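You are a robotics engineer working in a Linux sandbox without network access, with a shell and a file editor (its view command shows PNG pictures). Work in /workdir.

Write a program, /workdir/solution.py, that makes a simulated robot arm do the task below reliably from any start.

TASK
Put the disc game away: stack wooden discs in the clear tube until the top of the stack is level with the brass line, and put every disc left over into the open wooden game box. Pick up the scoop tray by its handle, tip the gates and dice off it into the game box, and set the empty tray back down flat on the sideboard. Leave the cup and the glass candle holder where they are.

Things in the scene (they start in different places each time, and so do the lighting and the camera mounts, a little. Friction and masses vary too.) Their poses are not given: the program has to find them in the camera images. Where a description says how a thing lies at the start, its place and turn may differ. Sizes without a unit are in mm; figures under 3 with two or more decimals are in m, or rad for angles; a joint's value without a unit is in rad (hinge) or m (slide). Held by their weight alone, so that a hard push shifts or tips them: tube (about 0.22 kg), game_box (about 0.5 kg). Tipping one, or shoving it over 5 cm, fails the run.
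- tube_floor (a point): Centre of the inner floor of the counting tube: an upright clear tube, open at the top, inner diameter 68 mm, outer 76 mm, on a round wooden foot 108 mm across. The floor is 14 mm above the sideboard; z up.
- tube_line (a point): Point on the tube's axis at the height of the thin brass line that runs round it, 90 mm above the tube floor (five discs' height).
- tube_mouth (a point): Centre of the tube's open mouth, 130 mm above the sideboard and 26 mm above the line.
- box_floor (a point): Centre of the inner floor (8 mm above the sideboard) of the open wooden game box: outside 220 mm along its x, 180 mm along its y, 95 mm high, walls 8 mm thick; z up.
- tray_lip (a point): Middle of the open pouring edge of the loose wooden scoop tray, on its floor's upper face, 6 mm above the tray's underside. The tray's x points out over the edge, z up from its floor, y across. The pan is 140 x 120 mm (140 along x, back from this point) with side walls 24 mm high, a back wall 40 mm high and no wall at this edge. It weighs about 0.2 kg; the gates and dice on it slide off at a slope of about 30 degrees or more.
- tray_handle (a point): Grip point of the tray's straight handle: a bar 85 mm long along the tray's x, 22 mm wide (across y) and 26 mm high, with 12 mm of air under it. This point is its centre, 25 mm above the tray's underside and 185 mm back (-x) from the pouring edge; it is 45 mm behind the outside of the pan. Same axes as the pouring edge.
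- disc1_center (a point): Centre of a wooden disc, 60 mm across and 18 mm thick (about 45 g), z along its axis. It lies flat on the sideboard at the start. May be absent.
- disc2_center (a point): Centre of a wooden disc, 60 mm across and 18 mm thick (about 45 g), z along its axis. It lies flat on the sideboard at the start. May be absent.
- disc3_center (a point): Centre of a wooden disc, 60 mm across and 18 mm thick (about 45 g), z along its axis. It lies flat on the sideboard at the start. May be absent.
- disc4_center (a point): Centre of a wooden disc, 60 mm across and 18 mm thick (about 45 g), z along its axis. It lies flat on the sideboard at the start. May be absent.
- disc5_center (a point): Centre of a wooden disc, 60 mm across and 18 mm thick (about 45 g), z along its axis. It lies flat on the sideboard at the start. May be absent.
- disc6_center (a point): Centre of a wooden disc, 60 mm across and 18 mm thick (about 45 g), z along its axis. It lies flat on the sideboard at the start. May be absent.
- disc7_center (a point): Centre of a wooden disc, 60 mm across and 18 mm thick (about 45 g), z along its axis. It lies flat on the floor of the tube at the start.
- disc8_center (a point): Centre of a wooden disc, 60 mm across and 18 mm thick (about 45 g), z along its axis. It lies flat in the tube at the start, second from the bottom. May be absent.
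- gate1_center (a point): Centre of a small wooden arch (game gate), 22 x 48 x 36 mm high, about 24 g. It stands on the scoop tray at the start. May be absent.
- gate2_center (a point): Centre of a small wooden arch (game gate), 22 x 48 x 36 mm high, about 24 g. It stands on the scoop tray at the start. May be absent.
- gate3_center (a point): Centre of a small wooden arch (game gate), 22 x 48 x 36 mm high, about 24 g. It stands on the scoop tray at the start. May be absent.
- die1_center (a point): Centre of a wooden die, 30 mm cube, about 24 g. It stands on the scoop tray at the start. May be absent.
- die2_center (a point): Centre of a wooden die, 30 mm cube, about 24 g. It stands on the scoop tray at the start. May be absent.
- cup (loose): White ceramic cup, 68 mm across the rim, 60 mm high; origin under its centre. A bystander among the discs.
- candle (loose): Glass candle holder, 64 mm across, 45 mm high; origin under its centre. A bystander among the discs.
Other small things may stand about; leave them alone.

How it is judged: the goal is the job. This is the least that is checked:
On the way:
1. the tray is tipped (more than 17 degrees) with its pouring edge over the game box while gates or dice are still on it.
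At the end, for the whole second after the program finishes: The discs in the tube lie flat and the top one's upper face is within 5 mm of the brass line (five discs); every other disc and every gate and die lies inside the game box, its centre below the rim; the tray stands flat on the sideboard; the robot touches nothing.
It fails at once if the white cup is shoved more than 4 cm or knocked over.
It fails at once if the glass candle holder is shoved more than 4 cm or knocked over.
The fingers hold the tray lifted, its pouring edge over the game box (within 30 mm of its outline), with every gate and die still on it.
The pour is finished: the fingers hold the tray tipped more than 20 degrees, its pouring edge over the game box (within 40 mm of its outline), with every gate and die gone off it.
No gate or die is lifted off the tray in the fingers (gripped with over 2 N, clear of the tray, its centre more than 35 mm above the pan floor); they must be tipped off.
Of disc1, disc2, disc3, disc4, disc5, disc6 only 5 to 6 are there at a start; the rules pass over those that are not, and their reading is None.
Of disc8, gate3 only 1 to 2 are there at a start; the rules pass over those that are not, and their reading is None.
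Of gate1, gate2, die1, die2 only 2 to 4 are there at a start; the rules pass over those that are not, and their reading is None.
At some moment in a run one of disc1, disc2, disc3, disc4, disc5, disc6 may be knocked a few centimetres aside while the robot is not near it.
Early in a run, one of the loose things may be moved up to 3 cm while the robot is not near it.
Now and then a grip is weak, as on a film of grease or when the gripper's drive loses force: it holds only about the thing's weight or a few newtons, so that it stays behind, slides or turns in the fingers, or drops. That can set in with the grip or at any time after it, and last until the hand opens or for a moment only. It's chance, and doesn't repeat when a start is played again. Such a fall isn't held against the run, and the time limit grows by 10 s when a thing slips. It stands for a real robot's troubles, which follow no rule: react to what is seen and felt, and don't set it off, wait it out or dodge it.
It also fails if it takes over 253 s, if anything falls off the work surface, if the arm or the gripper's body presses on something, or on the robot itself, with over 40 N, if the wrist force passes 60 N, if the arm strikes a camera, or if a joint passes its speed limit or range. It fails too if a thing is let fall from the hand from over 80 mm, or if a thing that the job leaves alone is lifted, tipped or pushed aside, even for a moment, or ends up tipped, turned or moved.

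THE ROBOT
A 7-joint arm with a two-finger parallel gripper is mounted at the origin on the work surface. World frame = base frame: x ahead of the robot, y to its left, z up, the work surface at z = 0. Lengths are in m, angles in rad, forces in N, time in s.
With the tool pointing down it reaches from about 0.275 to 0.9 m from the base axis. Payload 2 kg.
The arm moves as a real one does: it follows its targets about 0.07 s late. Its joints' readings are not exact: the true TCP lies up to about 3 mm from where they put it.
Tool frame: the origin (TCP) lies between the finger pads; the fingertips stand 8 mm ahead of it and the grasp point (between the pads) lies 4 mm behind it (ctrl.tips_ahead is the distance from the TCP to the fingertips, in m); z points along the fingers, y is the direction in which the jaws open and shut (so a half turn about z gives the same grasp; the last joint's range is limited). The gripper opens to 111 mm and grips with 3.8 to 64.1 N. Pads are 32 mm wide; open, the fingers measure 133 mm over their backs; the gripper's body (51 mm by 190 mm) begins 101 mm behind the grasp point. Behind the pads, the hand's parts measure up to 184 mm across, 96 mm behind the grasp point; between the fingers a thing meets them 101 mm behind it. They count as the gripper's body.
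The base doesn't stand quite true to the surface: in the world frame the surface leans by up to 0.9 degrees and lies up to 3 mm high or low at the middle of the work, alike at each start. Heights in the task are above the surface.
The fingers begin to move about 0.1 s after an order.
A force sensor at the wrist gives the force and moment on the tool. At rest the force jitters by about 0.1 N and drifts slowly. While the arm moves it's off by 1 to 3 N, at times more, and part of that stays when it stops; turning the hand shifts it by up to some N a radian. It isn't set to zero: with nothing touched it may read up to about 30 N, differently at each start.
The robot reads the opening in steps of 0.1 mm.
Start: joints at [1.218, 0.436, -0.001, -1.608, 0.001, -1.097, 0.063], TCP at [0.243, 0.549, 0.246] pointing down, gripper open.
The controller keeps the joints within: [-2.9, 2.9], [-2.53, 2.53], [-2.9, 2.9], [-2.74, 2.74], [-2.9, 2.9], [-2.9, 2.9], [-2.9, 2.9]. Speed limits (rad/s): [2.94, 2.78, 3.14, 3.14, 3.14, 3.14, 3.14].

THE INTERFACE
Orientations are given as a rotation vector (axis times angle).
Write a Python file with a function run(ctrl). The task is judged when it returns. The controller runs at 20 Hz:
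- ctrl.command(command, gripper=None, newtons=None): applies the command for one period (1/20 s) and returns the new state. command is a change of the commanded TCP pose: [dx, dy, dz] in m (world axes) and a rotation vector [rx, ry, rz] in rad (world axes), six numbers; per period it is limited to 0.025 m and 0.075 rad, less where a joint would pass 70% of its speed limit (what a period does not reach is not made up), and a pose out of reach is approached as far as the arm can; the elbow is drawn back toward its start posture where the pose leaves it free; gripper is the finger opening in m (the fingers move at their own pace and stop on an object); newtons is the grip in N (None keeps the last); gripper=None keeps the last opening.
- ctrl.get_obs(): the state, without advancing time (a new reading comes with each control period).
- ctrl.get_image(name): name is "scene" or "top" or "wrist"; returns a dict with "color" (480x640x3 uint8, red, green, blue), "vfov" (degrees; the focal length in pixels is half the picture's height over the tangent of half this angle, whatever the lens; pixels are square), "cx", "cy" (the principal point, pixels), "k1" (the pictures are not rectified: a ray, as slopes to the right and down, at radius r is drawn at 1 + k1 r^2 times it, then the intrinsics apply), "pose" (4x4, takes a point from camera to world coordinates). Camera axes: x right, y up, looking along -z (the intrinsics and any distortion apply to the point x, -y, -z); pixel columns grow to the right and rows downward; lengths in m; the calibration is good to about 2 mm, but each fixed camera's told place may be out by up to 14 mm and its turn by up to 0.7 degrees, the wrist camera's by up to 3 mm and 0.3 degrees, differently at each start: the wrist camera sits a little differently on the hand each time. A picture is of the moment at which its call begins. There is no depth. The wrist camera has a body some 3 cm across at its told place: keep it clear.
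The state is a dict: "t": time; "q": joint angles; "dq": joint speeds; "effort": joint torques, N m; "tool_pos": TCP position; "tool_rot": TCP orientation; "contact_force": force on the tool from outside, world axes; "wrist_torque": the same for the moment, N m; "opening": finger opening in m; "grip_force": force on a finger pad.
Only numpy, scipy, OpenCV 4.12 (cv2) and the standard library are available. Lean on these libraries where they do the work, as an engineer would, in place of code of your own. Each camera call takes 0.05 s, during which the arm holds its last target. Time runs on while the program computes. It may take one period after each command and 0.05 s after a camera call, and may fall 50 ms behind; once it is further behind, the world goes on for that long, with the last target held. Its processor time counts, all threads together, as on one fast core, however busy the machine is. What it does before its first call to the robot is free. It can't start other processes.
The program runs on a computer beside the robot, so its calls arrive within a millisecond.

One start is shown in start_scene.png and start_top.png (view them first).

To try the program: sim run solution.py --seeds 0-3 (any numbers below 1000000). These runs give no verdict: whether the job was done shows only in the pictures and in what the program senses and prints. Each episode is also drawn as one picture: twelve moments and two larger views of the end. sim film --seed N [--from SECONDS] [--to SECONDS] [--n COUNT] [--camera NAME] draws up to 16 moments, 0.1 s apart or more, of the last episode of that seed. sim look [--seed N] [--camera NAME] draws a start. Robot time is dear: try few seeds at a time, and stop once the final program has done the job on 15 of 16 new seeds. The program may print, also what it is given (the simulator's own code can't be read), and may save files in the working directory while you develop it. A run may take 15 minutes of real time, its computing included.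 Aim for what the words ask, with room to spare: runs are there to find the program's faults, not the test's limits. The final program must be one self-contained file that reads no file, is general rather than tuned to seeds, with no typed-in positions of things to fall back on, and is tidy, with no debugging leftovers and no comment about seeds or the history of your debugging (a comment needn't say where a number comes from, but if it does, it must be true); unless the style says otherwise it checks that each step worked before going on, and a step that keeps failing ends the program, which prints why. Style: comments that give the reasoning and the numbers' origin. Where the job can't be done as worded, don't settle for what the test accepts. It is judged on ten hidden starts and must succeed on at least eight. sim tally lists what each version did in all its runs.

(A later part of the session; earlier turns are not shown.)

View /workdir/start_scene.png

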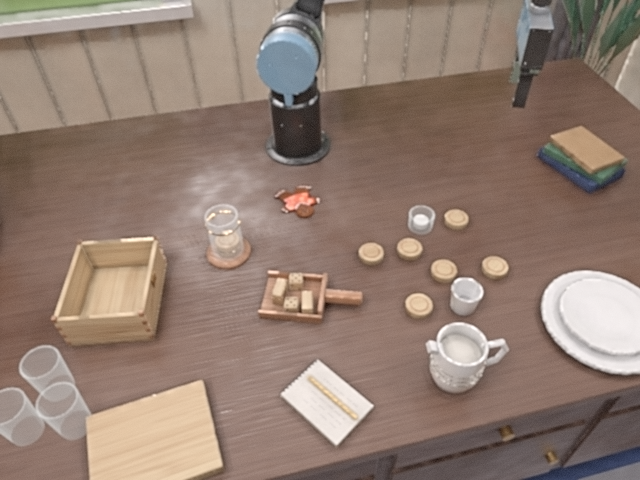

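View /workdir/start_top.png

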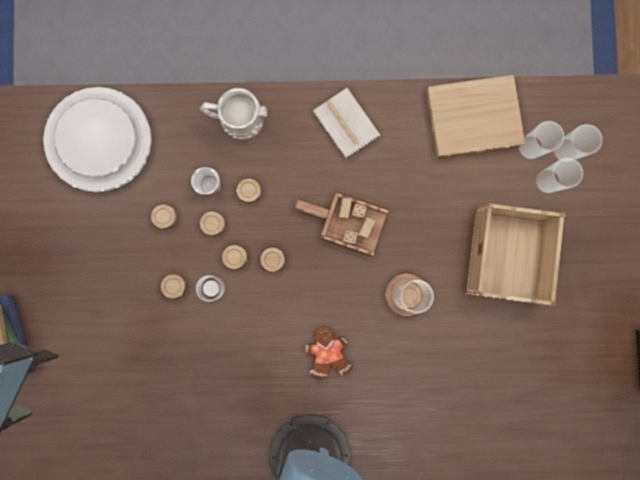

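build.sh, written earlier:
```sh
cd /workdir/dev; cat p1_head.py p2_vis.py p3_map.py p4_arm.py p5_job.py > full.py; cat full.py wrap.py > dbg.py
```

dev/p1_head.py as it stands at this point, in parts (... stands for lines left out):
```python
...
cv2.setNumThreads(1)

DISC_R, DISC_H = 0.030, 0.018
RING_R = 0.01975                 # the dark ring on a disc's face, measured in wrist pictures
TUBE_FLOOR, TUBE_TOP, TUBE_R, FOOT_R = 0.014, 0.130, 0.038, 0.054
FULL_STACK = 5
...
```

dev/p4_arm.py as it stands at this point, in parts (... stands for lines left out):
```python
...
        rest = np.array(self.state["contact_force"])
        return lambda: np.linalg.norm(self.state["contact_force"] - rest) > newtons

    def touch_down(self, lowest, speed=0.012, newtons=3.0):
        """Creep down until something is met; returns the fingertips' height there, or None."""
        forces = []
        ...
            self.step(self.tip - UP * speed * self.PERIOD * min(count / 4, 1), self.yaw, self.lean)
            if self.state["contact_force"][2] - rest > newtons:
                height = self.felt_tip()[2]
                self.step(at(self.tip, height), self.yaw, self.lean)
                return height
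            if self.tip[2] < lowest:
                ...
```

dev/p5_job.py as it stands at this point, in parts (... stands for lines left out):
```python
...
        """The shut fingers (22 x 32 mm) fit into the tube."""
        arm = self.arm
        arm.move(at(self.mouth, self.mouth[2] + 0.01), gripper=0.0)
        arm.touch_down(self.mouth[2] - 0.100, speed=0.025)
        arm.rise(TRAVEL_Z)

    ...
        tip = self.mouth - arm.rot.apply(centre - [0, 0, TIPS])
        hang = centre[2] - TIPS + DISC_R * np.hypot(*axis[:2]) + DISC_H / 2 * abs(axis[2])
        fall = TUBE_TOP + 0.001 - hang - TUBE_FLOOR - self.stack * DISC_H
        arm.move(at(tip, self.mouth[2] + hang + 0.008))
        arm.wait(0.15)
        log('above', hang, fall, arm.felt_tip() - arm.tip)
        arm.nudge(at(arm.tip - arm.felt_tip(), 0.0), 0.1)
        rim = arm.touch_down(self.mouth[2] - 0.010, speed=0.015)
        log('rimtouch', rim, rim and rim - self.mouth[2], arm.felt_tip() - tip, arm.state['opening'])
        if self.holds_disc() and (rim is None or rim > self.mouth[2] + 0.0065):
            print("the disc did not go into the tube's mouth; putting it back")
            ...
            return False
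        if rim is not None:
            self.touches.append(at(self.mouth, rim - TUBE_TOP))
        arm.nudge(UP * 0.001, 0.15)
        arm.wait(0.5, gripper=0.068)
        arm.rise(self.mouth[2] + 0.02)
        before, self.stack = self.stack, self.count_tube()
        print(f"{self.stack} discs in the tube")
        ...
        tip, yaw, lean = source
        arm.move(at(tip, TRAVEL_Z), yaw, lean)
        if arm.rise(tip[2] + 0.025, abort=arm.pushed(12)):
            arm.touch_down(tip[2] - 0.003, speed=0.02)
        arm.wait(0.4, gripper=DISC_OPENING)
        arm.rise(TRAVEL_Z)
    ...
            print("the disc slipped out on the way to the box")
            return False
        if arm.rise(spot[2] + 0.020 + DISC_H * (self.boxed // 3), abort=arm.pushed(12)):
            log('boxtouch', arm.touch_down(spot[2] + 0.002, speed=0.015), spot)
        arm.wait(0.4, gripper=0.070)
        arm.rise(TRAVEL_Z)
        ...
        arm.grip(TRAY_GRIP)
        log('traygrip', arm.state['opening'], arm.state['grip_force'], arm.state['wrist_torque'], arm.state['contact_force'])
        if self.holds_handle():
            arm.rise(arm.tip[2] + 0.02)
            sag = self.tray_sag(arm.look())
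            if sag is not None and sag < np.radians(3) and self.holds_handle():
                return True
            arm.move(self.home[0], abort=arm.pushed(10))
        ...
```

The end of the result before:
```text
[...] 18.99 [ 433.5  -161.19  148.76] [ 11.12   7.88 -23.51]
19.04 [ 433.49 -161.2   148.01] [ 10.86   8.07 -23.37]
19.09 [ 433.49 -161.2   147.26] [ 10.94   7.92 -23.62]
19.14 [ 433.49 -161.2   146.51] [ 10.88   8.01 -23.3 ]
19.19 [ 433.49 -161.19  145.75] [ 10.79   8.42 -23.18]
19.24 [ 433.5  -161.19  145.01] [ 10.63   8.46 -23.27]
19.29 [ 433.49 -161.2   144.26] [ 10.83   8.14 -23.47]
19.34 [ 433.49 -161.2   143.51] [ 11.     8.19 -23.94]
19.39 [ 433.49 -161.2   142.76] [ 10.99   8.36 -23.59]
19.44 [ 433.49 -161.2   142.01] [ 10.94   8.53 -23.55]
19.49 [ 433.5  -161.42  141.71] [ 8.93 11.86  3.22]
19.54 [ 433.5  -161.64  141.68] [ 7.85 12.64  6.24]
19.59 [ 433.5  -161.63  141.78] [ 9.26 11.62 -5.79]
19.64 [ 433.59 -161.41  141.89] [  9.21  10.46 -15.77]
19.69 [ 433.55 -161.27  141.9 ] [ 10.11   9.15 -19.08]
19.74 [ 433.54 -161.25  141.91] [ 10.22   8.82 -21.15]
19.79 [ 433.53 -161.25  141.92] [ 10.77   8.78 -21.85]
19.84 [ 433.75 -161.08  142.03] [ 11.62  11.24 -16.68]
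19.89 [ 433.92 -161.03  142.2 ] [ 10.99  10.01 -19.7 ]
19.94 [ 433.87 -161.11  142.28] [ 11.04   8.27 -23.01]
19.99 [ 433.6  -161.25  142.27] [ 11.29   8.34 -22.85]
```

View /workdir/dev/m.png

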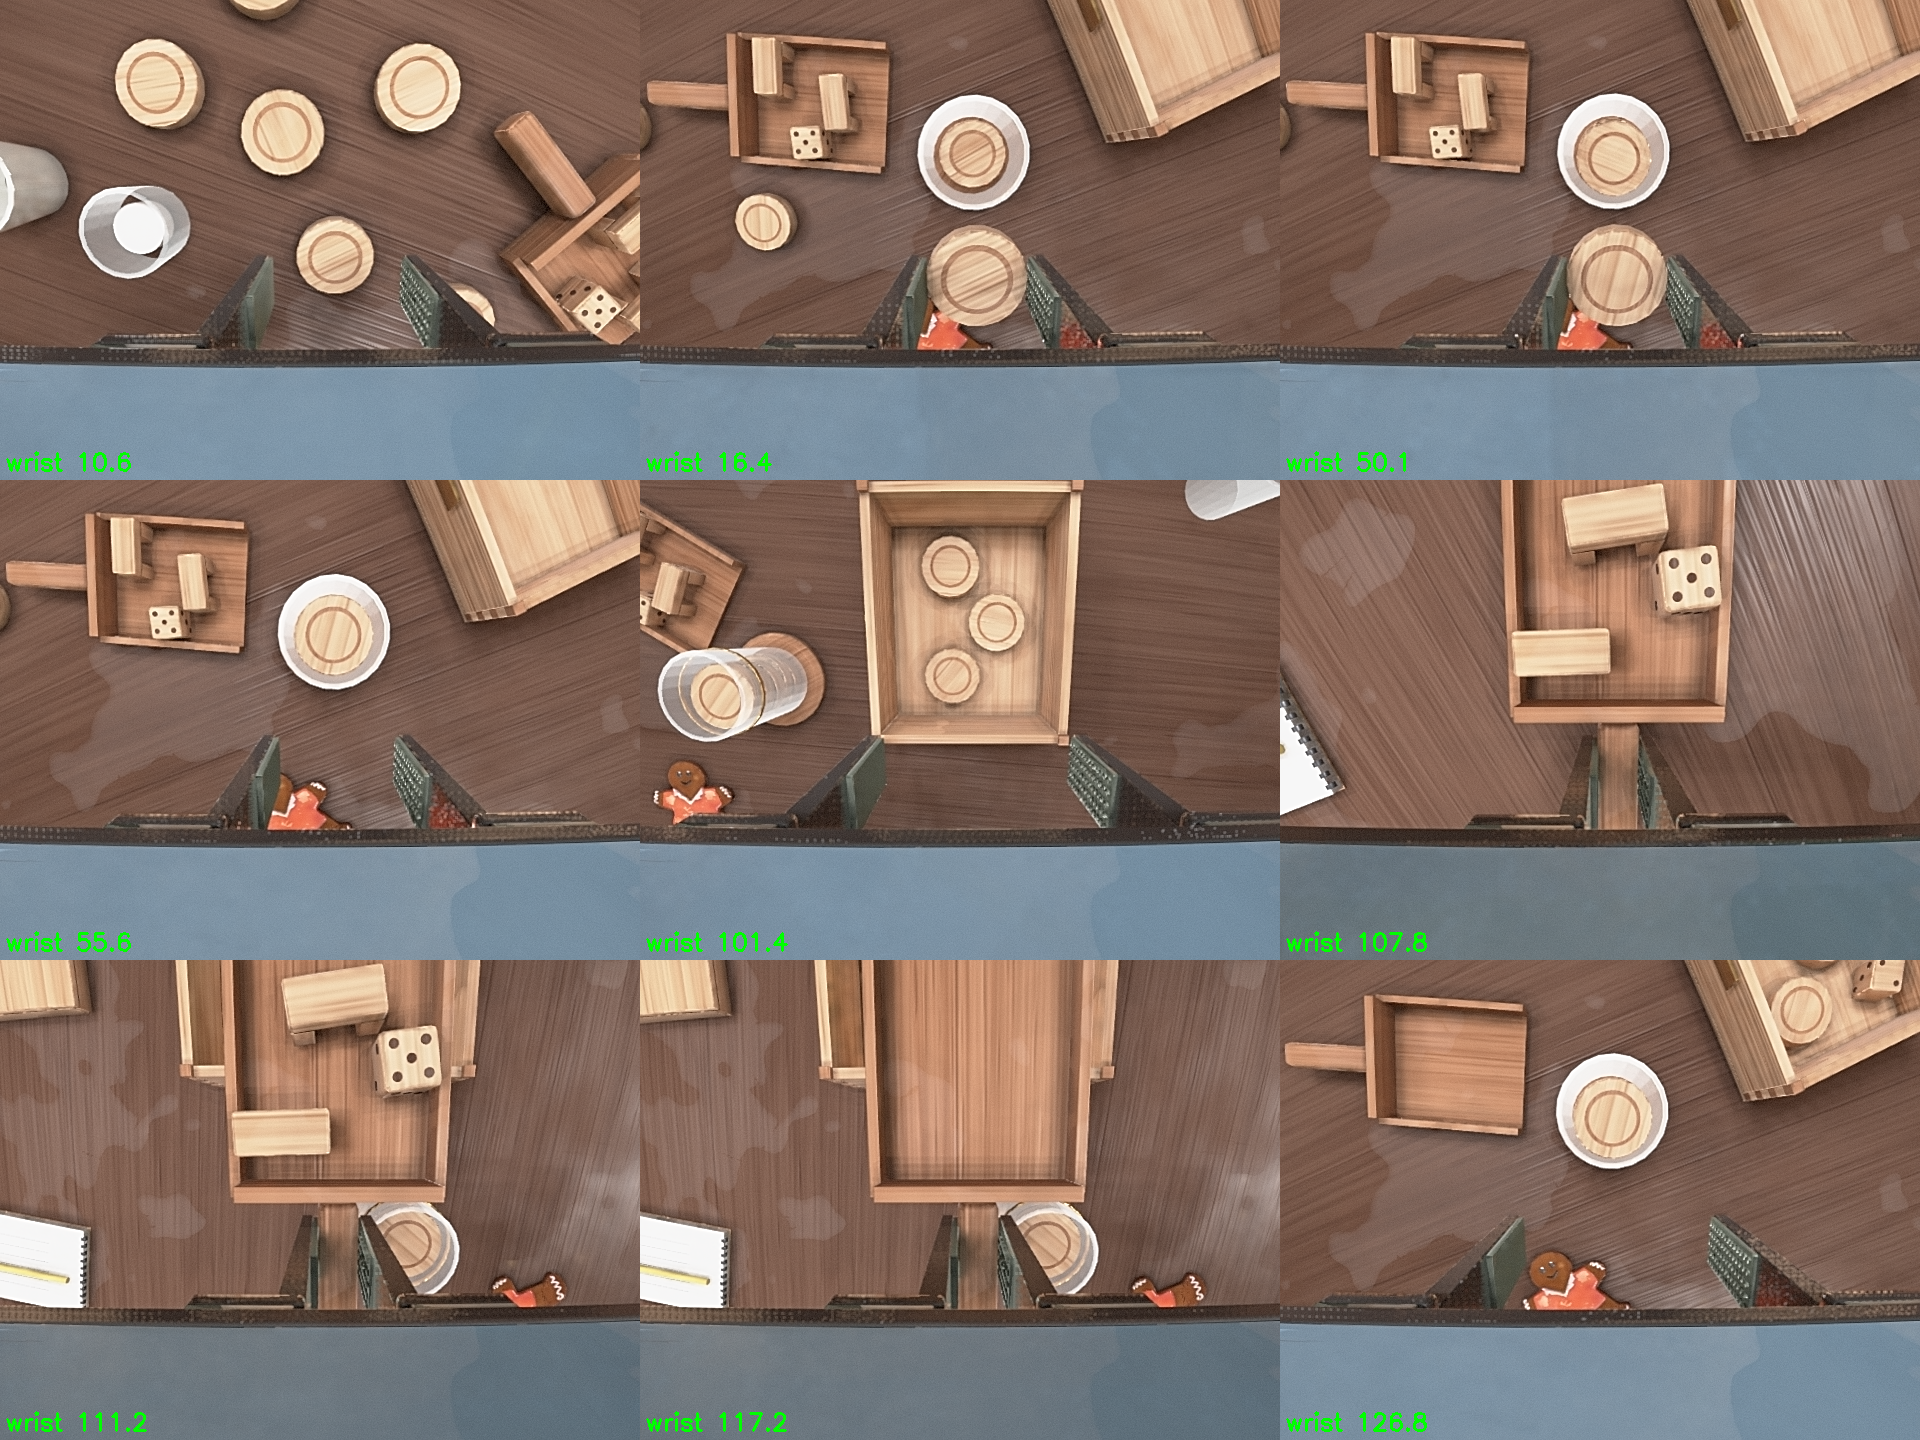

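```bash
cd /workdir/dev; python3 - <<'E'
import re
def sub(f,a,b):
    s=open(f).read(); assert a in s,(f,a); open(f,'w').write(s.replace(a,b))
sub('p1_head.py','RING_R = 0.01975 ','RING_R = 0.0195  ')
sub('p4_arm.py','speed=0.012, newtons=3.0','speed=0.007, newtons=2.5')
sub('p4_arm.py','self.step(at(self.tip, height), self.yaw, self.lean)','self.step(at(self.tip, height + 0.0003), self.yaw, self.lean)')
J='p5_job.py'
sub(J,"""        rim = arm.touch_down(self.mouth[2] - 0.010, speed=0.015)
""","""        arm.touch_down(self.mouth[2] + 0.006, speed=0.010)
        rim = arm.touch_down(self.mouth[2] - 0.010)
""".replace("""        arm.touch_down(self.mouth[2] + 0.006, speed=0.010)\n""",""))
sub(J,"self.mouth[2] + hang + 0.008","self.mouth[2] + hang + 0.005")
sub(J,"arm.nudge(UP * 0.001, 0.15)\n","arm.nudge(UP * 0.001, 0.15)\n        arm.wait(0.15)\n")
sub(J,"arm.touch_down(spot[2] + 0.002, speed=0.015)","arm.touch_down(spot[2] + 0.002, speed=0.010)")
sub(J,"arm.touch_down(tip[2] - 0.003, speed=0.02)","arm.touch_down(tip[2] - 0.003, speed=0.010)")
sub(J,"speed=0.025)","speed=0.012)")
sub(J,"""            arm.rise(arm.tip[2] + 0.02)
            sag = self.tray_sag(arm.look())
            if sag is not None and sag < np.radians(3) and""","""            level = self.tray_sag(arm.look())
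            arm.rise(arm.tip[2] + 0.02)
            sag = self.tray_sag(arm.look())
            if None not in (level, sag) and sag - level < np.radians(4) and""")
E
sh build.sh; cd ..; time sim run dev/dbg.py --seeds 6,8,9,14 > dev/out.txt; cat dev/out.txt
```

```text
seed 6: ran (239.52 s, 5.58 s of it while the program computed)
  peaks (forces smoothed over 0.04 s; joint_speed as a share of its limit): {'wrist_N': 15.79, 'joint_speed': 0.5}
  printed:
      [6.3] rim [ 0.502 -0.244] 0.4507 [ 0.4994 -0.2447  0.1325] 1.0
      [6.3] count 2 0.0032
      [8.0] box [ 0.5514 -0.4437  0.1047] [ 0.5484 -0.4437  0.1396] [ 0.5505 -0.4428  0.1284] 0.971
    2 discs in the tube, 5 on the sideboard
      [8.0] choose 5 [0.44  0.216 0.018] 0.4563 0.053
      [12.4] disc [0.442 0.214 0.018] [0.4404 0.2133 0.0174] 0.95
      [14.9] floor -0.0009 -0.0003
      [15.9] grip 0.0592 24.9971 [0.0005 0.0002 0.0106]
      [19.2] rim [ 0.4994 -0.2447] 0.5313 [ 0.4995 -0.2449  0.1325] 1.0
      [19.2] held [ 0.0006  0.0016 -0.0019] [-3.0331 -0.1242] 0.886 0.0594 12.2277
      [20.4] above 0.0096 0.0714 [ 0.0003 -0.0002 -0.0004]
      [22.7] rimtouch 0.1344 0.0019 [ 0.0001 -0.0004  0.0029] 0.0595
      [25.4] rim [ 0.4995 -0.2449] 0.5237 [ 0.4991 -0.2448  0.1325] 1.0
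      [25.4] count 3 0.0023
    3 discs in the tube
      [26.8] choose 4 [0.674 0.086 0.018] 0.1269 0.0535
      [30.6] disc [0.674 0.082 0.018] [0.6732 0.0824 0.0188] 1.0
      [33.2] floor -0.0002 -0.0009
      [34.2] grip 0.059 25.0055 [0.0004 0.0001 0.0108]
      [37.4] rim [ 0.4991 -0.2448] 0.5335 [ 0.4992 -0.2448  0.1325] 1.0
      [37.4] held [-0.0002  0.0019  0.0001] [-1.2894  0.483 ] 0.8435 0.059 24.9988
      [38.5] above 0.0108 0.0522 [ 0.0003 -0.0002 -0.0004]
      [41.0] rimtouch 0.1344 0.0019 [-0.0002  0.0001  0.0009] 0.059
      [43.7] rim [ 0.4992 -0.2448] 0.5258 [ 0.4991 -0.2449  0.1325] 1.0
      [43.7] count 4 0.0022
    4 discs in the tube
      [45.1] choose 3 [0.532 0.244 0.018] 0.43 0.0667
      [49.2] disc [0.534 0.242 0.018] [0.5334 0.2421 0.0198] 0.8833
      [52.2] floor -0.0014 -0.0033
      [53.1] grip 0.059 25.0074 [0.0004 0.0002 0.0108]
      [56.6] rim [ 0.4991 -0.2449] 0.5332 [ 0.4993 -0.2447  0.1325] 1.0
      [56.6] held [-0.0001  0.0016 -0.0024] [-0.21    1.6036] 0.8879 0.059 24.9986
      [57.7] above 0.0085 0.0365 [ 0.0004 -0.0002 -0.0004]
      [59.9] rimtouch 0.1344 0.002 [-0.0003  0.0001  0.0033] 0.059
      [62.6] rim [ 0.4993 -0.2447] 0.5295 [ 0.4991 -0.2449  0.1324] 1.0
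      [62.6] count 5 0.0035
    5 discs in the tube
      [63.9] choose 2 [0.644 0.308 0.018] -1.1247 0.0273
      [68.3] disc [0.642 0.306 0.018] [0.6425 0.3074 0.0157] 1.0
      [70.8] floor -0.0024 -0.0001
      [71.8] grip 0.059 25.0029 [0.0002 0.0001 0.0105]
      [78.3] boxtouch 0.0249 [ 0.4926 -0.4322  0.0145]
    1 discs in the box
      [79.9] choose 1 [0.658 0.238 0.018] 0.3471 0.0217
      [84.2] disc [0.66  0.234 0.018] [0.6592 0.234  0.0163] 0.925
      [86.7] floor -0.0018 -0.0001
      [87.7] grip 0.059 25.0035 [0.0003 0.0001 0.0108]
      [94.0] boxtouch 0.0245 [ 0.6037 -0.4178  0.0145]
    2 discs in the box
      [97.5] box [ 0.5505 -0.4428  0.1284] [ 0.5475 -0.4428  0.1284] [ 0.5503 -0.4429  0.1282] 0.9714
      [99.9] tray [ 0.6024 -0.1497 -1.3265] [ 0.6054 -0.1497 -1.2915] [ 0.6043 -0.1486 -1.3005] 0.9461
      [99.9] hold -0.166 0.01 [1. 1. 1. 1. 1. 1. 1. 1. 1.] 0.0029
      [102.5] traygrip 0.0217 63.9718 [ 0.2925  0.43   -0.3203] [-7.0769 13.2908  3.7137]
      [102.7] sag -0.5255 [ 0.0015 -0.0022 -0.0014] 0.9867 0.0217 63.9716 [ 0.2832  0.2905 -0.2796] [-6.6257 13.318   4.0633]
      [103.7] sag -0.2497 [ 0.0014 -0.0022 -0.0012] 0.92 0.0217 63.9402 [ 0.6526  0.3561 -0.3186] [-7.8426 13.0421 -1.6131]
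      [107.1] sag 0.3417 [-0.0002 -0.0048 -0.0072] 0.6974 0.0217 63.9399 [ 0.6721  0.3138 -0.2504] [-8.2726 13.0094 -1.5542]
      [107.1] pan 0.0074
      [113.1] sag 0.8455 [ 0.0015 -0.0024 -0.0012] 0.7763 0.0217 63.9999 [ 0.5595  0.3132 -0.2517] [-7.868  12.852  -0.2236]
      [113.1] pan 0.0041
      [119.8] sag 0.8057 [ 0.0015 -0.0023 -0.0012] 0.7895 0.0217 64.0001 [ 0.5384  0.3331 -0.2436] [-8.0603 12.8428 -0.2797]
      [119.8] pan 0.0042
      [126.8] sag 0.7653 [ 0.0015 -0.0023 -0.0013] 0.7763 0.0217 63.9998 [ 0.5281  0.3265 -0.2517] [-8.4156 12.556  -0.0794]
      [126.8] pan 0.0042
      [131.6] traytouch 0.0153 [0.56   0.0114 0.0129]
      [134.3] tray [ 0.6043 -0.1486 -1.3005] [ 0.5983 -0.1516 -1.3354] [ 0.5987 -0.15   -1.3264] 0.9401
      [134.3] hold -0.166 0.01 [1. 1. 1. 1. 1. 1. 1. 1. 1.] 0.0029
      [136.9] traygrip 0.0218 63.8406 [ 0.4073  0.4213 -0.3379] [-8.021  13.0892  0.785 ]
      [137.1] sag -0.2965 [ 0.0019 -0.0027 -0.0008] 0.96 0.0217 63.835 [ 0.525   0.3324 -0.3177] [-7.8583 12.8065 -0.3135]
      [138.2] sag -0.5534 [ 0.0019 -0.0028 -0.0013] 0.9733 0.0217 63.8339 [ 0.5461  0.3125 -0.3156] [-7.3693 13.164  -0.3355]
      [141.5] sag -0.9763 [-0.0011 -0.0005  0.0039] 0.5139 0.0217 63.8343 [ 0.57    0.3068 -0.2432] [-7.8596 12.8072 -0.5244]
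      [141.5] pan 0.0039
      [147.6] sag -0.7587 [ 0.002  -0.0028 -0.0015] 0.7467 0.0217 63.8344 [ 0.5631  0.3217 -0.2571] [-8.1428 13.1569 -0.4883]
      [147.6] pan 0.0042
      [154.3] sag -0.7283 [ 0.002  -0.0028 -0.0016] 0.7568 0.0217 63.8342 [ 0.5351  0.3241 -0.2506] [-7.7013 13.2076 -0.026 ]
      [154.3] pan 0.0043
      [161.3] sag -0.7429 [ 0.002  -0.0028 -0.0016] 0.76 0.0217 63.8348 [ 0.5305  0.3211 -0.2447] [-8.5038 13.0524 -0.1608]
      [161.3] pan 0.0042
      [166.6] traytouch 0.0128 [0.5585 0.0111 0.0129]
      [169.3] tray [ 0.5987 -0.15   -1.3264] [ 0.6017 -0.15   -1.2915] [ 0.6007 -0.1498 -1.3039] 0.9461
      [169.3] hold -0.166 0.01 [1. 1. 1. 1. 1. 1. 1. 1. 1.] 0.0029
      [171.9] traygrip 0.0217 63.9754 [ 0.474   0.3761 -0.3466] [-7.4201 13.8095  1.8947]
      [172.1] sag -0.3545 [ 0.0018 -0.0023 -0.0008] 1.0 0.0217 63.9679 [ 0.4555  0.3809 -0.3447] [-7.9597 12.9858  0.4938]
      [173.1] sag -0.4609 [ 0.0018 -0.0023 -0.001 ] 0.9733 0.0217 63.9651 [ 0.5487  0.2938 -0.3069] [-7.2613 13.0179 -0.5663]
      [176.5] sag 0.5101 [-0.     -0.0051 -0.0072] 0.7436 0.0217 63.9654 [ 0.5684  0.2906 -0.248 ] [-7.4268 12.9976 -0.323 ]
      [176.5] pan 0.0037
      [182.5] sag -0.0976 [ 0.0017 -0.0024 -0.0009] 0.7733 0.0217 63.9656 [ 0.5477  0.3132 -0.2442] [-8.0035 13.0354 -0.148 ]
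      [182.5] pan 0.004
      [189.2] sag -0.232 [ 0.0018 -0.0024 -0.001 ] 0.76 0.0217 63.9656 [ 0.5222  0.3089 -0.2572] [-7.7316 12.9487 -0.4594]
      [189.2] pan 0.0041
      [196.3] sag -0.1409 [ 0.0018 -0.0025 -0.0009] 0.76 0.0217 63.9655 [ 0.5267  0.3048 -0.2588] [-7.837  12.7934 -0.5453]
      [196.3] pan 0.004
      [201.5] traytouch 0.0128 [0.5569 0.0103 0.0129]
      [204.2] tray [ 0.6007 -0.1498 -1.3039] [ 0.5977 -0.1528 -1.3039] [ 0.5955 -0.1515 -1.3263] 0.9461
      [204.2] hold -0.166 0.01 [1. 1. 1. 1. 1. 1. 1. 1. 1.] 0.003
      [206.8] traygrip 0.0217 63.8813 [ 0.4972  0.3619 -0.3434] [-7.6291 13.5934  0.4115]
      [207.0] sag -0.4027 [ 0.0022 -0.0027 -0.0009] 0.9733 0.0217 63.8765 [ 0.5514  0.3038 -0.3254] [-7.3101 13.1741 -0.6824]
      [208.2] sag -0.4384 [ 0.0022 -0.0027 -0.001 ] 0.96 0.0217 63.8764 [ 0.5572  0.2866 -0.3182] [-7.2955 13.3521 -0.5248]
      [211.5] sag -1.1091 [ 0.0031 -0.0015  0.0012] 0.6712 0.0217 63.8764 [ 0.5735  0.2751 -0.253 ] [-7.7598 13.4166 -0.7247]
      [211.5] pan 0.0034
      [217.5] sag -0.4989 [ 0.0023 -0.0027 -0.0012] 0.7333 0.0217 63.8766 [ 0.5513  0.2877 -0.2615] [-7.4074 13.4731 -0.8862]
      [217.5] pan 0.0042
      [224.2] sag -0.5667 [ 0.0023 -0.0027 -0.0013] 0.7333 0.0217 63.8767 [ 0.5298  0.2964 -0.2545] [-7.4205 12.9267 -0.7077]
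      [224.2] pan 0.0042
      [231.2] sag -0.6326 [ 0.0023 -0.0027 -0.0014] 0.7467 0.0217 63.8763 [ 0.526   0.312  -0.2592] [-7.7541 12.2892 -0.5271]
      [231.2] pan 0.0041
      [236.4] traytouch 0.0128 [0.5553 0.0096 0.013 ]
    stopped: the tray could not be emptied
    LOG 6e0d2
seed 8: ran (111.97 s, 5.37 s of it while the program computed)
  peaks (forces smoothed over 0.04 s; joint_speed as a share of its limit): {'wrist_N': 15.41, 'joint_speed': 0.3}
  printed:
      [5.6] rim [ 0.43  -0.008] 0.6831 [ 0.4284 -0.0096  0.1307] 1.0
      [5.6] count 2 0.002
      [7.7] box [ 0.5764 -0.4096 -0.0524] [ 0.5794 -0.4066 -0.0524] [ 0.5787 -0.4061 -0.0402] 0.9784
    2 discs in the tube, 5 on the sideboard
      [7.7] choose 5 [0.55  0.124 0.018] 0.2217 0.0757
      [11.7] disc [0.548 0.122 0.018] [0.5473 0.1219 0.0182] 0.9417
      [14.3] floor -0.0002 -0.0004
      [15.2] grip 0.059 25.0088 [0.0005 0.0001 0.0107]
      [18.0] rim [ 0.4284 -0.0116] 0.6693 [ 0.4284 -0.0096  0.1305] 1.0
      [18.0] held [-0.0001  0.0003  0.0012] [-1.2025  2.8835] 0.9 0.059 24.9988
      [19.2] above 0.0128 0.0682 [ 0.0002  0.0001 -0.0003]
      [22.0] rimtouch 0.1322 0.0017 [-0.0001 -0.0003 -0.0005] 0.059
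      [24.7] rim [ 0.4284 -0.0116] 0.6591 [ 0.4283 -0.0098  0.1306] 1.0
      [24.7] count 3 0.0021
    3 discs in the tube
      [26.6] choose 4 [0.422 0.194 0.018] 0.4309 0.0399
      [30.6] disc [0.42  0.192 0.018] [0.4197 0.191  0.0175] 1.0
      [33.1] floor -0.0005 -0.0001
      [34.1] grip 0.059 25.0078 [0.0004 0.0002 0.0106]
      [36.8] rim [ 0.4303 -0.0118] 0.6685 [ 0.4284 -0.0097  0.1301] 1.0
      [36.8] held [-0.0003  0.0004  0.0016] [-0.3657  2.0012] 0.9 0.059 24.9988
      [38.0] above 0.0126 0.0504 [ 0.0004  0.0003 -0.0002]
      [40.6] rimtouch 0.1323 0.0021 [-0.0003 -0.0004 -0.0005] 0.059
      [43.4] rim [ 0.4284 -0.0117] 0.6616 [ 0.4283 -0.0098  0.1307] 1.0
      [43.4] count 4 0.0015
    4 discs in the tube
      [45.3] choose 3 [0.368 0.3   0.018] 0.684 0.0771
      [49.6] disc [0.366 0.298 0.018] [0.3653 0.297  0.0166] 0.9917
      [52.1] floor -0.0015 -0.0001
      [53.1] grip 0.059 25.005 [0.0004 0.0003 0.0106]
      [56.1] rim [ 0.4303 -0.0118] 0.664 [ 0.4284 -0.0097  0.1302] 1.0
      [56.1] held [-0.      0.0003  0.0012] [-0.0611  3.2913] 0.9 0.059 24.9993
      [57.2] above 0.0129 0.0321 [ 0.0005  0.0002 -0.0002]
      [60.0] rimtouch 0.1323 0.0021 [-0.0002 -0.0004 -0.0002] 0.0592
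      [62.7] rim [ 0.4284 -0.0117] 0.6644 [ 0.4283 -0.0098  0.1307] 1.0
      [62.7] count 5 -0.0031
    5 discs in the tube
      [64.7] choose 2 [0.588 0.328 0.018] -0.1893 0.0345
      [68.9] disc [0.584 0.328 0.018] [0.5834 0.3274 0.016 ] 0.9917
      [71.5] floor -0.0024 -0.0004
      [72.4] grip 0.059 25.0003 [0.0003 0.     0.0106]
      [79.0] boxtouch 0.0243 [ 0.5235 -0.3859  0.0146]
    1 discs in the box
      [80.5] choose 1 [0.494 0.34  0.018] 2.1736 0.0284
    a disc is no longer where it was; looking again
      [88.8] choose 1 [0.494 0.34  0.018] 2.1736 0.0284
    a disc is no longer where it was; looking again
      [97.0] choose 1 [0.494 0.34  0.018] 2.1736 0.0284
    a disc is no longer where it was; looking again
      [105.1] choose 1 [0.494 0.34  0.018] 2.1736 0.0284
    a disc is no longer where it was; looking again
    stopped: 4 tries in a row at moving a disc went wrong
    LOG f42cb
seed 9: ran (242.46 s, 4.26 s of it while the program computed)
  peaks (forces smoothed over 0.04 s; joint_speed as a share of its limit): {'wrist_N': 12.61, 'joint_speed': 0.47}
  printed:
      [6.0] rim [ 0.392 -0.198] 0.5866 [ 0.3921 -0.1978  0.1321] 0.925
      [6.0] count 2 0.0025
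      [8.0] box [ 0.5361 -0.4468  0.1571] [ 0.5391 -0.4468  0.1571] [ 0.5381 -0.447   0.1502] 0.9786
    2 discs in the tube, 5 on the sideboard
      [8.0] choose 5 [0.554 0.104 0.018] 0.3601 0.0317
      [11.9] disc [0.552 0.104 0.018] [0.5511 0.104  0.0175] 0.925
      [14.4] floor -0.0001 0.0004
      [15.3] grip 0.059 25.0082 [0.0004 0.0001 0.0107]
      [18.5] rim [ 0.3921 -0.1998] 0.5522 [ 0.3919 -0.1977  0.1321] 1.0
      [18.5] held [-0.      0.0025  0.0001] [ 0.2876 -0.2022] 0.8716 0.059 24.9985
      [19.6] above 0.0103 0.0707 [ 0.0005  0.     -0.0002]
      [22.0] rimtouch 0.1344 0.0023 [-0.0004 -0.0002  0.0012] 0.059
      [24.7] rim [ 0.3919 -0.1997] 0.5571 [ 0.3916 -0.1978  0.1323] 1.0
      [24.7] count 3 0.0013
    3 discs in the tube
      [26.3] choose 4 [0.514 0.01  0.018] 0.0195 0.0812
      [29.8] disc [0.512 0.01  0.018] [0.5128 0.0093 0.021 ] 0.9333
      [32.5] floor 0.0012 -0.0018
      [33.5] grip 0.059 25.0118 [0.0005 0.     0.0107]
      [36.3] rim [ 0.3916 -0.1998] 0.5577 [ 0.3917 -0.1978  0.1321] 1.0
      [36.3] held [ 0.0002  0.0025 -0.0019] [0.1216 1.0529] 0.8972 0.059 24.9986
      [37.5] above 0.0087 0.0543 [ 0.0005  0.0001 -0.0002]
      [39.5] rimtouch 0.1345 0.0024 [-0.0004 -0.0003  0.0032] 0.059
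      [42.2] rim [ 0.3917 -0.1998] 0.5571 [ 0.3916 -0.1978  0.1324] 1.0
      [42.2] count 4 0.0026
    4 discs in the tube
      [43.9] choose 3 [0.646 0.194 0.018] 1.1644 0.0374
      [47.8] disc [0.644 0.198 0.018] [0.6449 0.1967 0.0176] 0.8917
      [50.5] floor -0.0015 -0.0011
      [51.4] grip 0.059 25.0043 [0.0005 0.0001 0.0109]
      [55.0] rim [ 0.3916 -0.1998] 0.5588 [ 0.3918 -0.1977  0.1321] 1.0
      [55.0] held [-0.0004  0.0026  0.0017] [0.5051 4.8602] 0.8091 0.059 24.9994
      [56.1] above 0.0142 0.0308 [ 0.0006 -0.     -0.0002]
      [59.0] rimtouch 0.1345 0.0024 [-0.0005 -0.0001 -0.0004] 0.059
      [61.7] rim [ 0.3918 -0.1997] 0.5573 [ 0.3916 -0.1978  0.1324] 1.0
      [61.7] count 5 0.0022
    5 discs in the tube
      [63.3] choose 2 [0.536 0.36  0.018] 0.9405 0.0266
      [67.8] disc [0.534 0.362 0.018] [0.5338 0.3618 0.0163] 0.9833
      [70.4] floor -0.0029 -0.0011
      [71.4] grip 0.059 25.0013 [0.0004 0.0003 0.0109]
      [78.1] boxtouch 0.0252 [ 0.4801 -0.4376  0.0145]
    1 discs in the box
      [79.6] choose 1 [0.456 0.322 0.018] -0.4324 0.0323
      [84.1] disc [0.452 0.322 0.018] [0.4509 0.3227 0.0176] 0.9
      [86.8] floor -0.0019 -0.0014
      [87.7] grip 0.059 25.0111 [0.0004 0.0002 0.0107]
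      [94.4] boxtouch 0.0246 [ 0.5908 -0.4208  0.0144]
    2 discs in the box
      [97.9] box [ 0.5381 -0.447   0.1502] [ 0.5381 -0.447   0.1502] [ 0.538  -0.4471  0.1495] 0.9714
      [100.5] tray [ 0.6831 -0.0988 -1.4661] [ 0.6771 -0.0958 -1.4661] [ 0.6795 -0.0947 -1.4523] 0.9401
      [100.5] hold -0.166 0.01 [0.108 0.12  0.133 0.112 0.124 0.137 0.118 0.129 0.141] 0.0016
      [103.2] traygrip 0.0217 63.9862 [-0.2322  0.1138  0.1261] [-11.0885  -4.4967  -9.2236]
      [103.3] sag -0.3607 [ 0.0006 -0.0028 -0.0018] 0.9595 0.0217 63.9875 [-0.2289  0.0412  0.1767] [-10.5771  -4.5476  -8.8261]
      [104.4] sag -0.2706 [ 0.0006 -0.0028 -0.0019] 1.0 0.0217 63.9656 [0.0583 0.0807 0.1325] [-11.9627  -4.8393 -13.6236]
      [108.1] sag -0.0984 [ 0.0004 -0.0028 -0.0019] 0.9333 0.0217 63.9652 [0.0674 0.0536 0.1328] [-11.776   -5.1842 -14.181 ]
      [108.1] pan 0.0103
      [114.1] sag 0.6992 [-0.0044  0.0028 -0.0212] 0.9506 0.0217 63.9998 [-0.0053  0.066   0.1306] [-11.5845  -5.1273 -13.1662]
      [114.1] pan 0.0115
      [120.7] sag 0.167 [ 0.0007 -0.0028 -0.0021] 0.96 0.0217 64.0 [-0.0423  0.0684  0.1262] [-11.2621  -5.3271 -13.344 ]
      [120.7] pan 0.0117
      [127.7] sag 0.2487 [ 0.0007 -0.0028 -0.002 ] 0.9733 0.0217 64.0001 [-0.0409  0.0595  0.1297] [-11.7102  -4.922  -13.0545]
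      [127.7] pan 0.0118
      [133.2] traytouch 0.0125 [0.6599 0.0701 0.0116]
      [135.8] tray [ 0.6795 -0.0947 -1.4523] [ 0.6765 -0.0947 -1.4523] [ 0.6745 -0.0953 -1.4682] 0.9341
      [135.8] hold -0.166 0.01 [0.109 0.121 0.134 0.114 0.125 0.138 0.119 0.13  0.142] 0.0016
      [138.4] traygrip 0.0217 63.8833 [-0.1185  0.2285  0.0985] [-11.8797  -4.7819 -10.6375]
      [138.7] sag -0.5232 [ 0.0006 -0.0025 -0.002 ] 0.9865 0.0217 63.8744 [-0.1557  0.1443  0.1033] [-11.9419  -5.0596 -12.2799]
      [139.7] sag -0.5681 [ 0.0006 -0.0025 -0.002 ] 0.9865 0.0217 63.8711 [0.0013 0.0496 0.128 ] [-11.4192  -5.061  -12.9774]
      [143.4] sag 0.0008 [ 0.0005 -0.0025 -0.0013] 0.9333 0.0217 63.8707 [-0.0094  0.0526  0.1343] [-11.6852  -4.9379 -12.9558]
      [143.4] pan 0.0116
      [149.4] sag 0.0728 [ 0.0005 -0.0025 -0.0012] 0.9467 0.0217 63.8707 [-0.0093  0.0622  0.1218] [-11.3131  -4.9336 -13.177 ]
      [149.4] pan 0.0116
      [156.0] sag 0.0455 [ 0.0004 -0.0025 -0.0013] 0.96 0.0217 63.8711 [-0.0366  0.0615  0.1286] [-11.5037  -5.2045 -12.9435]
      [156.0] pan 0.0117
      [163.0] sag -0.0296 [ 0.0005 -0.0025 -0.0014] 0.96 0.0217 63.8715 [-0.0352  0.058   0.1158] [-11.1038  -5.5599 -12.6471]
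      [163.0] pan 0.0117
      [168.6] traytouch 0.0115 [0.6575 0.0698 0.0116]
      [171.2] tray [ 0.6745 -0.0953 -1.4682] [ 0.6745 -0.0953 -1.4333] [ 0.6748 -0.0953 -1.4502] 0.9281
      [171.2] hold -0.166 0.01 [0.109 0.12  0.133 0.113 0.124 0.137 0.119 0.129 0.142] 0.0016
      [173.8] traygrip 0.0217 63.9744 [-0.2501  0.1799  0.0886] [-11.6397  -4.6048  -9.9784]
      [174.1] sag -0.4191 [ 0.0004 -0.0029 -0.0017] 0.9865 0.0217 63.97 [-0.337   0.1492  0.1317] [-11.5116  -4.8745 -10.7913]
      [175.1] sag -0.0228 [-0.0047  0.0027 -0.0212] 0.9753 0.0217 63.9627 [0.0063 0.0514 0.1229] [-11.559   -4.7195 -12.7395]
      [178.8] sag 0.3945 [-0.0048  0.0026 -0.0207] 0.963 0.0217 63.9625 [-0.003   0.0606  0.1204] [-11.369  -4.731 -12.652]
      [178.8] pan 0.0115
      [184.8] sag 0.2922 [-0.0048  0.0026 -0.0208] 0.9506 0.0217 63.9629 [-0.0016  0.0512  0.136 ] [-11.4314  -5.2738 -12.3679]
      [184.8] pan 0.0115
      [191.4] sag 0.2513 [-0.0047  0.0027 -0.0209] 0.9506 0.0217 63.9634 [-0.0266  0.0587  0.1234] [-11.405   -5.375  -12.7132]
      [191.4] pan 0.0114
      [198.4] sag -0.2043 [ 0.0005 -0.0029 -0.0016] 0.9459 0.0217 63.9629 [-0.0254  0.059   0.1264] [-11.3393  -4.9936 -12.5232]
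      [198.4] pan 0.0116
      [203.9] traytouch 0.0115 [0.6549 0.0695 0.0116]
      [206.7] tray [ 0.6748 -0.0953 -1.4502] [ 0.6658 -0.0953 -1.4851] [ 0.6688 -0.0958 -1.4713] 0.9401
      [206.7] hold -0.166 0.01 [0.111 0.122 0.135 0.115 0.126 0.139 0.12  0.131 0.143] 0.0017
      [209.2] traygrip 0.0217 63.9547 [-0.1265  0.1838  0.1082] [-11.2943  -4.9663 -10.2104]
      [209.4] sag -0.5341 [ 0.0006 -0.0027 -0.0019] 1.0 0.0217 63.9471 [-0.1665  0.1244  0.102 ] [-11.4389  -5.1464 -12.08  ]
      [210.5] sag -0.5095 [ 0.0005 -0.0027 -0.0019] 0.9865 0.0217 63.9439 [0.0036 0.0562 0.1212] [-11.2536  -4.9297 -12.6841]
      [214.2] sag -0.069 [ 0.0005 -0.0027 -0.0014] 0.96 0.0217 63.944 [-0.0031  0.0645  0.1313] [-11.3298  -5.0398 -12.613 ]
      [214.2] pan 0.0116
      [220.2] sag 0.2318 [-0.0046  0.0029 -0.0209] 0.9506 0.0217 63.944 [-0.0079  0.065   0.1272] [-10.8153  -4.838  -12.5769]
      [220.2] pan 0.0114
      [226.8] sag 0.3427 [-0.0046  0.0029 -0.0209] 0.9506 0.0217 63.9438 [-0.0355  0.0741  0.1227] [-11.7658  -5.6471 -13.2497]
      [226.8] pan 0.0114
      [233.8] sag 0.184 [-0.0047  0.0029 -0.021 ] 0.9506 0.0217 63.944 [-0.0411  0.0705  0.1193] [-11.7122  -5.3951 -12.5451]
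      [233.8] pan 0.0113
      [239.3] traytouch 0.0115 [0.6523 0.0694 0.0117]
    stopped: the tray could not be emptied
    LOG cb6ea
seed 14: stopped at 273.01 s: out of time (273.01 s, 5.51 s of it while the program computed)
  peaks (forces smoothed over 0.04 s; joint_speed as a share of its limit): {'wrist_N': 17.12, 'joint_speed': 0.43}
  printed:
      [5.5] rim [ 0.466 -0.006] 0.4937 [ 0.4666 -0.0061  0.1289] 0.7417
      [5.5] count 2 0.0011
      [7.7] box [ 0.4576 -0.3951 -0.1571] [ 0.4546 -0.3951 -0.1571] [ 0.4558 -0.3965 -0.1479] 0.9714
    2 discs in the tube, 6 on the sideboard
      [7.7] choose 6 [0.516 0.222 0.018] 0.4063 0.0474
      [12.0] disc [0.516 0.22  0.018] [0.5156 0.2186 0.0167] 1.0
      [14.5] floor -0.0012 0.0001
      [15.5] grip 0.059 25.0074 [0.0004 0.0002 0.0107]
      [18.3] rim [ 0.4686 -0.0081] 0.5813 [ 0.4665 -0.0063  0.1283] 1.0
      [18.3] held [ 0.0001  0.0017 -0.0004] [ 0.5975 -1.4799] 0.8571 0.059 24.9993
      [19.5] above 0.0105 0.0705 [ 0.0003  0.0003 -0.0003]
      [21.7] rimtouch 0.132 0.0036 [-0.0002 -0.0004  0.003 ] 0.0584
      [24.4] rim [ 0.4685 -0.0083] 0.592 [ 0.4664 -0.0065  0.1284] 0.9917
      [24.4] count 3 0.0034
    3 discs in the tube
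      [26.2] choose 5 [0.368 0.258 0.018] 0.6115 0.0677
      [30.2] disc [0.37  0.256 0.018] [0.3689 0.2557 0.0165] 0.95
      [32.7] floor -0.0011 0.0003
      [33.6] grip 0.0592 25.0055 [0.0004 0.0003 0.0106]
      [36.5] rim [ 0.4684 -0.0085] 0.5895 [ 0.4665 -0.0064  0.1284] 1.0
      [36.5] held [0.0003 0.002  0.0009] [1.0651 4.4096] 0.7521 0.0592 24.9991
      [37.6] above 0.0133 0.0497 [ 0.0004  0.0002 -0.0002]
      [40.2] rimtouch 0.132 0.0036 [-0.0003 -0.0003  0.0016] 0.059
      [42.9] rim [ 0.4685 -0.0084] 0.5914 [ 0.4664 -0.0065  0.1283] 1.0
      [42.9] count 4 0.0044
    4 discs in the tube
      [44.7] choose 4 [0.456 0.466 0.018] 0.7962 0.0297
      [49.5] disc [0.46  0.466 0.018] [0.4595 0.4646 0.0166] 0.9667
      [52.3] floor -0.0037 -0.0023
      [53.3] grip 0.059 25.0008 [0.0003 0.0003 0.0109]
      [56.8] rim [ 0.4684 -0.0085] 0.5843 [ 0.4664 -0.0064  0.1285] 1.0
      [56.8] held [ 0.0016  0.0017 -0.0016] [-3.1363 38.7418] 0.9189 0.059 24.9998
    the disc has moved in the fingers; putting it back
      [67.6] choose 4 [0.458 0.464 0.018] 0.7919 0.0307
      [72.3] disc [0.46  0.464 0.018] [0.4606 0.4633 0.0167] 0.975
      [75.1] floor -0.0037 -0.0024
      [76.1] grip 0.059 25.0013 [0.0003 0.0002 0.0107]
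      [79.6] rim [ 0.4684 -0.0084] 0.58 [ 0.4664 -0.0064  0.1284] 1.0
      [79.6] held [ 0.0005  0.0018 -0.0023] [-1.4134  0.9509] 0.8739 0.059 24.9998
      [80.7] above 0.0086 0.0364 [ 0.0004  0.0002 -0.0002]
      [82.7] rimtouch 0.1319 0.0036 [-0.0003 -0.0003  0.0048] 0.059
      [85.4] rim [ 0.4684 -0.0084] 0.5882 [ 0.4663 -0.0065  0.1283] 0.9917
      [85.4] count 5 0.0044
    5 discs in the tube
      [87.2] choose 3 [0.654 0.152 0.018] 0.5774 0.0324
      [91.1] disc [0.654 0.15  0.018] [0.654  0.1487 0.016 ] 1.0
      [93.4] floor -0.001 0.0011
      [94.4] grip 0.059 25.0034 [0.0004 0.0001 0.0108]
      [100.5] boxtouch 0.0246 [ 0.403  -0.3705  0.0146]
    1 discs in the box
      [102.0] choose 2 [0.612 0.296 0.018] -0.0731 0.0353
      [106.2] disc [0.612 0.294 0.018] [0.6129 0.2942 0.0185] 0.8333
      [109.1] floor -0.0022 -0.0027
      [110.1] grip 0.059 25.0036 [0.0003 0.0001 0.0108]
      [116.5] boxtouch 0.0245 [ 0.5138 -0.387   0.0146]
    2 discs in the box
      [118.1] choose 1 [0.48  0.106 0.018] 1.09 0.0364
      [121.8] disc [0.482 0.104 0.018] [0.4821 0.1028 0.0176] 1.0
      [124.3] floor -0.0 0.0004
      [125.2] grip 0.0592 25.0017 [0.0004 0.0001 0.0106]
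      [131.2] boxtouch 0.0249 [ 0.4514 -0.4262  0.0144]
    3 discs in the box
      [134.5] box [ 0.4558 -0.3965 -0.1479] [ 0.4558 -0.3965 -0.1479] [ 0.4554 -0.3966 -0.1479] 0.9714
      [136.9] tray [ 0.6736 -0.1071 -1.117 ] [ 0.6736 -0.1071 -1.0821] [ 0.6733 -0.1078 -1.1036] 0.9102
      [136.9] hold -0.166 0.027 [0.006 0.006 0.006 0.006 0.006 0.006 0.008 0.008 0.008] 0.0022
      [139.4] traygrip 0.0216 63.9469 [-0.0161  0.0967 -0.0069] [ 9.0103  7.5184 -4.8415]
      [139.6] sag -0.4559 [ 0.001  -0.0022 -0.0027] 0.9524 0.0218 29.5135 [-0.0544  0.0079  0.0609] [ 9.2323  7.5986 -5.498 ]
      [140.7] sag 1.4165 [ 0.0009 -0.0022 -0.0044] 0.8837 0.0215 63.9931 [ 0.0878  0.2316 -0.0046] [ 8.669   7.3316 -7.6926]
      [144.0] sag 1.6861 [ 0.001  -0.0024 -0.0042] 0.8023 0.0215 63.9928 [0.1709 0.0987 0.1222] [ 8.8705  7.495  -7.2103]
      [144.0] pan 0.0125
      [150.1] sag 3.6823 [ 0.0008 -0.0023 -0.0042] 0.8621 0.0215 63.9971 [0.0591 0.1502 0.1202] [ 8.8356  7.62   -6.9779]
      [150.1] pan 0.0126
      [156.7] sag 3.8902 [ 0.0008 -0.0022 -0.0038] 0.8636 0.0215 63.9972 [0.01   0.1674 0.1212] [ 8.2641  6.6171 -6.2576]
      [156.7] pan 0.0126
      [163.7] sag 3.7635 [ 0.0008 -0.0023 -0.004 ] 0.8621 0.0215 63.997 [0.0181 0.1588 0.1251] [ 8.7309  6.7599 -6.4505]
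      [163.7] pan 0.0126
      [168.7] traytouch 0.0306 [0.5986 0.0404 0.0292]
      [171.3] tray [ 0.6733 -0.1078 -1.1036] [ 0.6703 -0.1108 -1.1036] [ 0.6705 -0.1107 -1.1185] 0.9341
      [171.3] hold -0.195 0.027 [0.005 0.005 0.005 0.005 0.005 0.005 0.007 0.007 0.007] 0.0022
      [173.9] traygrip 0.0216 63.9967 [-0.1092  0.22   -0.0397] [ 8.5535  7.1429 -5.5977]
      [174.1] sag -0.1549 [ 0.0009 -0.0022 -0.0021] 1.0 0.0216 63.9973 [-0.0774  0.2506 -0.0563] [ 8.2464  6.9773 -6.1003]
      [175.1] sag -0.2794 [ 0.001  -0.0022 -0.0026] 0.9857 0.0216 63.9901 [ 0.0746  0.2261 -0.0092] [ 8.6129  7.3646 -6.3264]
      [178.5] sag 0.5557 [-0.0006  0.0032 -0.0228] 0.9474 0.0216 63.9901 [0.1582 0.1111 0.1306] [ 8.9586  7.6108 -6.7033]
      [178.5] pan 0.0126
      [184.5] sag 0.724 [ 0.0009 -0.0023 -0.0011] 0.9286 0.0216 63.9902 [0.1125 0.1387 0.1281] [ 8.4746  7.2421 -7.102 ]
      [184.5] pan 0.0126
      [191.1] sag 0.9216 [ 0.0008 -0.0023 -0.0008] 0.9286 0.0216 63.9903 [0.075  0.1302 0.1152] [ 8.9848  7.3123 -6.092 ]
      [191.1] pan 0.0126
      [198.1] sag 0.8066 [ 0.0008 -0.0023 -0.001 ] 0.9286 0.0216 63.9905 [0.0862 0.1298 0.1161] [ 8.8959  7.4848 -5.9562]
      [198.1] pan 0.0126
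      [203.3] traytouch 0.0288 [0.5853 0.0647 0.0292]
      [205.9] tray [ 0.6705 -0.1107 -1.1185] [ 0.6735 -0.1107 -1.0836] [ 0.6719 -0.1103 -1.1039] 0.8922
      [205.9] hold -0.166 0.027 [0.004 0.004 0.004 0.004 0.004 0.004 0.006 0.006 0.006] 0.0022
      [208.4] traygrip 0.0216 63.9485 [-0.0189  0.1715  0.0009] [ 8.7502  7.5577 -5.822 ]
      [208.6] sag -0.1364 [ 0.0012 -0.0018 -0.0018] 0.9643 0.0216 63.9463 [-0.003   0.2039 -0.0202] [ 8.3376  7.1843 -6.2891]
      [209.7] sag 0.0215 [ 0.0012 -0.0018 -0.0016] 0.9167 0.0216 63.9457 [ 0.0138  0.1917 -0.0073] [ 8.6757  7.4205 -6.4316]
      [213.0] sag -0.0324 [ 0.0013 -0.002  -0.0019] 0.881 0.0216 63.9456 [0.0909 0.1201 0.124 ] [ 8.7799  7.5035 -6.3263]
      [213.0] pan 0.0124
      [219.0] sag 0.7187 [ 0.0013 -0.002  -0.0009] 0.8571 0.0216 63.9459 [0.0563 0.1343 0.1189] [ 8.5312  7.5516 -6.5198]
      [219.0] pan 0.0123
      [225.6] sag 0.788 [ 0.0012 -0.002  -0.0008] 0.8214 0.0216 63.9457 [0.016  0.1603 0.1237] [ 8.5022  7.2878 -6.7609]
      [225.6] pan 0.0123
      [232.6] sag 0.661 [ 0.0012 -0.002  -0.001 ] 0.8095 0.0216 63.9458 [0.0337 0.1555 0.1272] [ 8.3403  7.1609 -6.0924]
      [232.6] pan 0.0123
      [237.9] traytouch 0.0288 [0.5971 0.038  0.0292]
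      [240.5] tray [ 0.6719 -0.1103 -1.1039] [ 0.6689 -0.1103 -1.1039] [ 0.6693 -0.1121 -1.1153] 0.9222
      [240.5] hold -0.195 0.027 [0.003 0.003 0.003 0.003 0.003 0.003 0.006 0.006 0.006] 0.0022
      [243.1] traygrip 0.0216 63.9778 [-0.1148  0.2177 -0.042 ] [ 8.2591  7.2479 -5.3211]
      [243.3] sag -0.0951 [ 0.0009 -0.002  -0.0021] 1.0 0.0216 63.9802 [-0.0669  0.2642 -0.0518] [ 8.2587  6.987  -5.3682]
      [244.5] sag -0.0727 [ 0.0009 -0.0019 -0.0023] 1.0 0.0216 63.9726 [ 0.0735  0.2165 -0.004 ] [ 8.3914  7.0492 -6.3846]
      [247.8] sag 0.484 [ 0.0009 -0.0021 -0.0016] 0.9286 0.0216 63.9726 [0.1546 0.114  0.1242] [ 8.9155  7.4059 -6.1908]
      [247.8] pan 0.0126
      [253.8] sag 0.9465 [ 0.0008 -0.0021 -0.0008] 0.9286 0.0216 63.973 [0.115  0.1252 0.1241] [ 8.0438  7.3568 -6.6142]
      [253.8] pan 0.0126
      [260.5] sag 0.8143 [ 0.0009 -0.0021 -0.0011] 0.9143 0.0216 63.9732 [0.0791 0.1361 0.1147] [ 8.2904  6.5977 -5.8272]
      [260.5] pan 0.0126
      [267.5] sag 0.9466 [ 0.0008 -0.0021 -0.0009] 0.9 0.0216 63.9731 [0.0821 0.1398 0.1197] [ 8.3486  6.9373 -6.0363]
      [267.5] pan 0.0126
      [272.7] traytouch 0.0288 [0.5835 0.063  0.0292]
    LOG bb77b
seed 6 drawn, picture: /workdir/pics/film_23_6.png
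seed 8 drawn, picture: /workdir/pics/film_23_8.png
seed 9 drawn, picture: /workdir/pics/film_23_9.png
seed 14 drawn, picture: /workdir/pics/film_23_14.png
4 run

real	4m22.938s
user	0m0.025s
sys	0m0.009s
```

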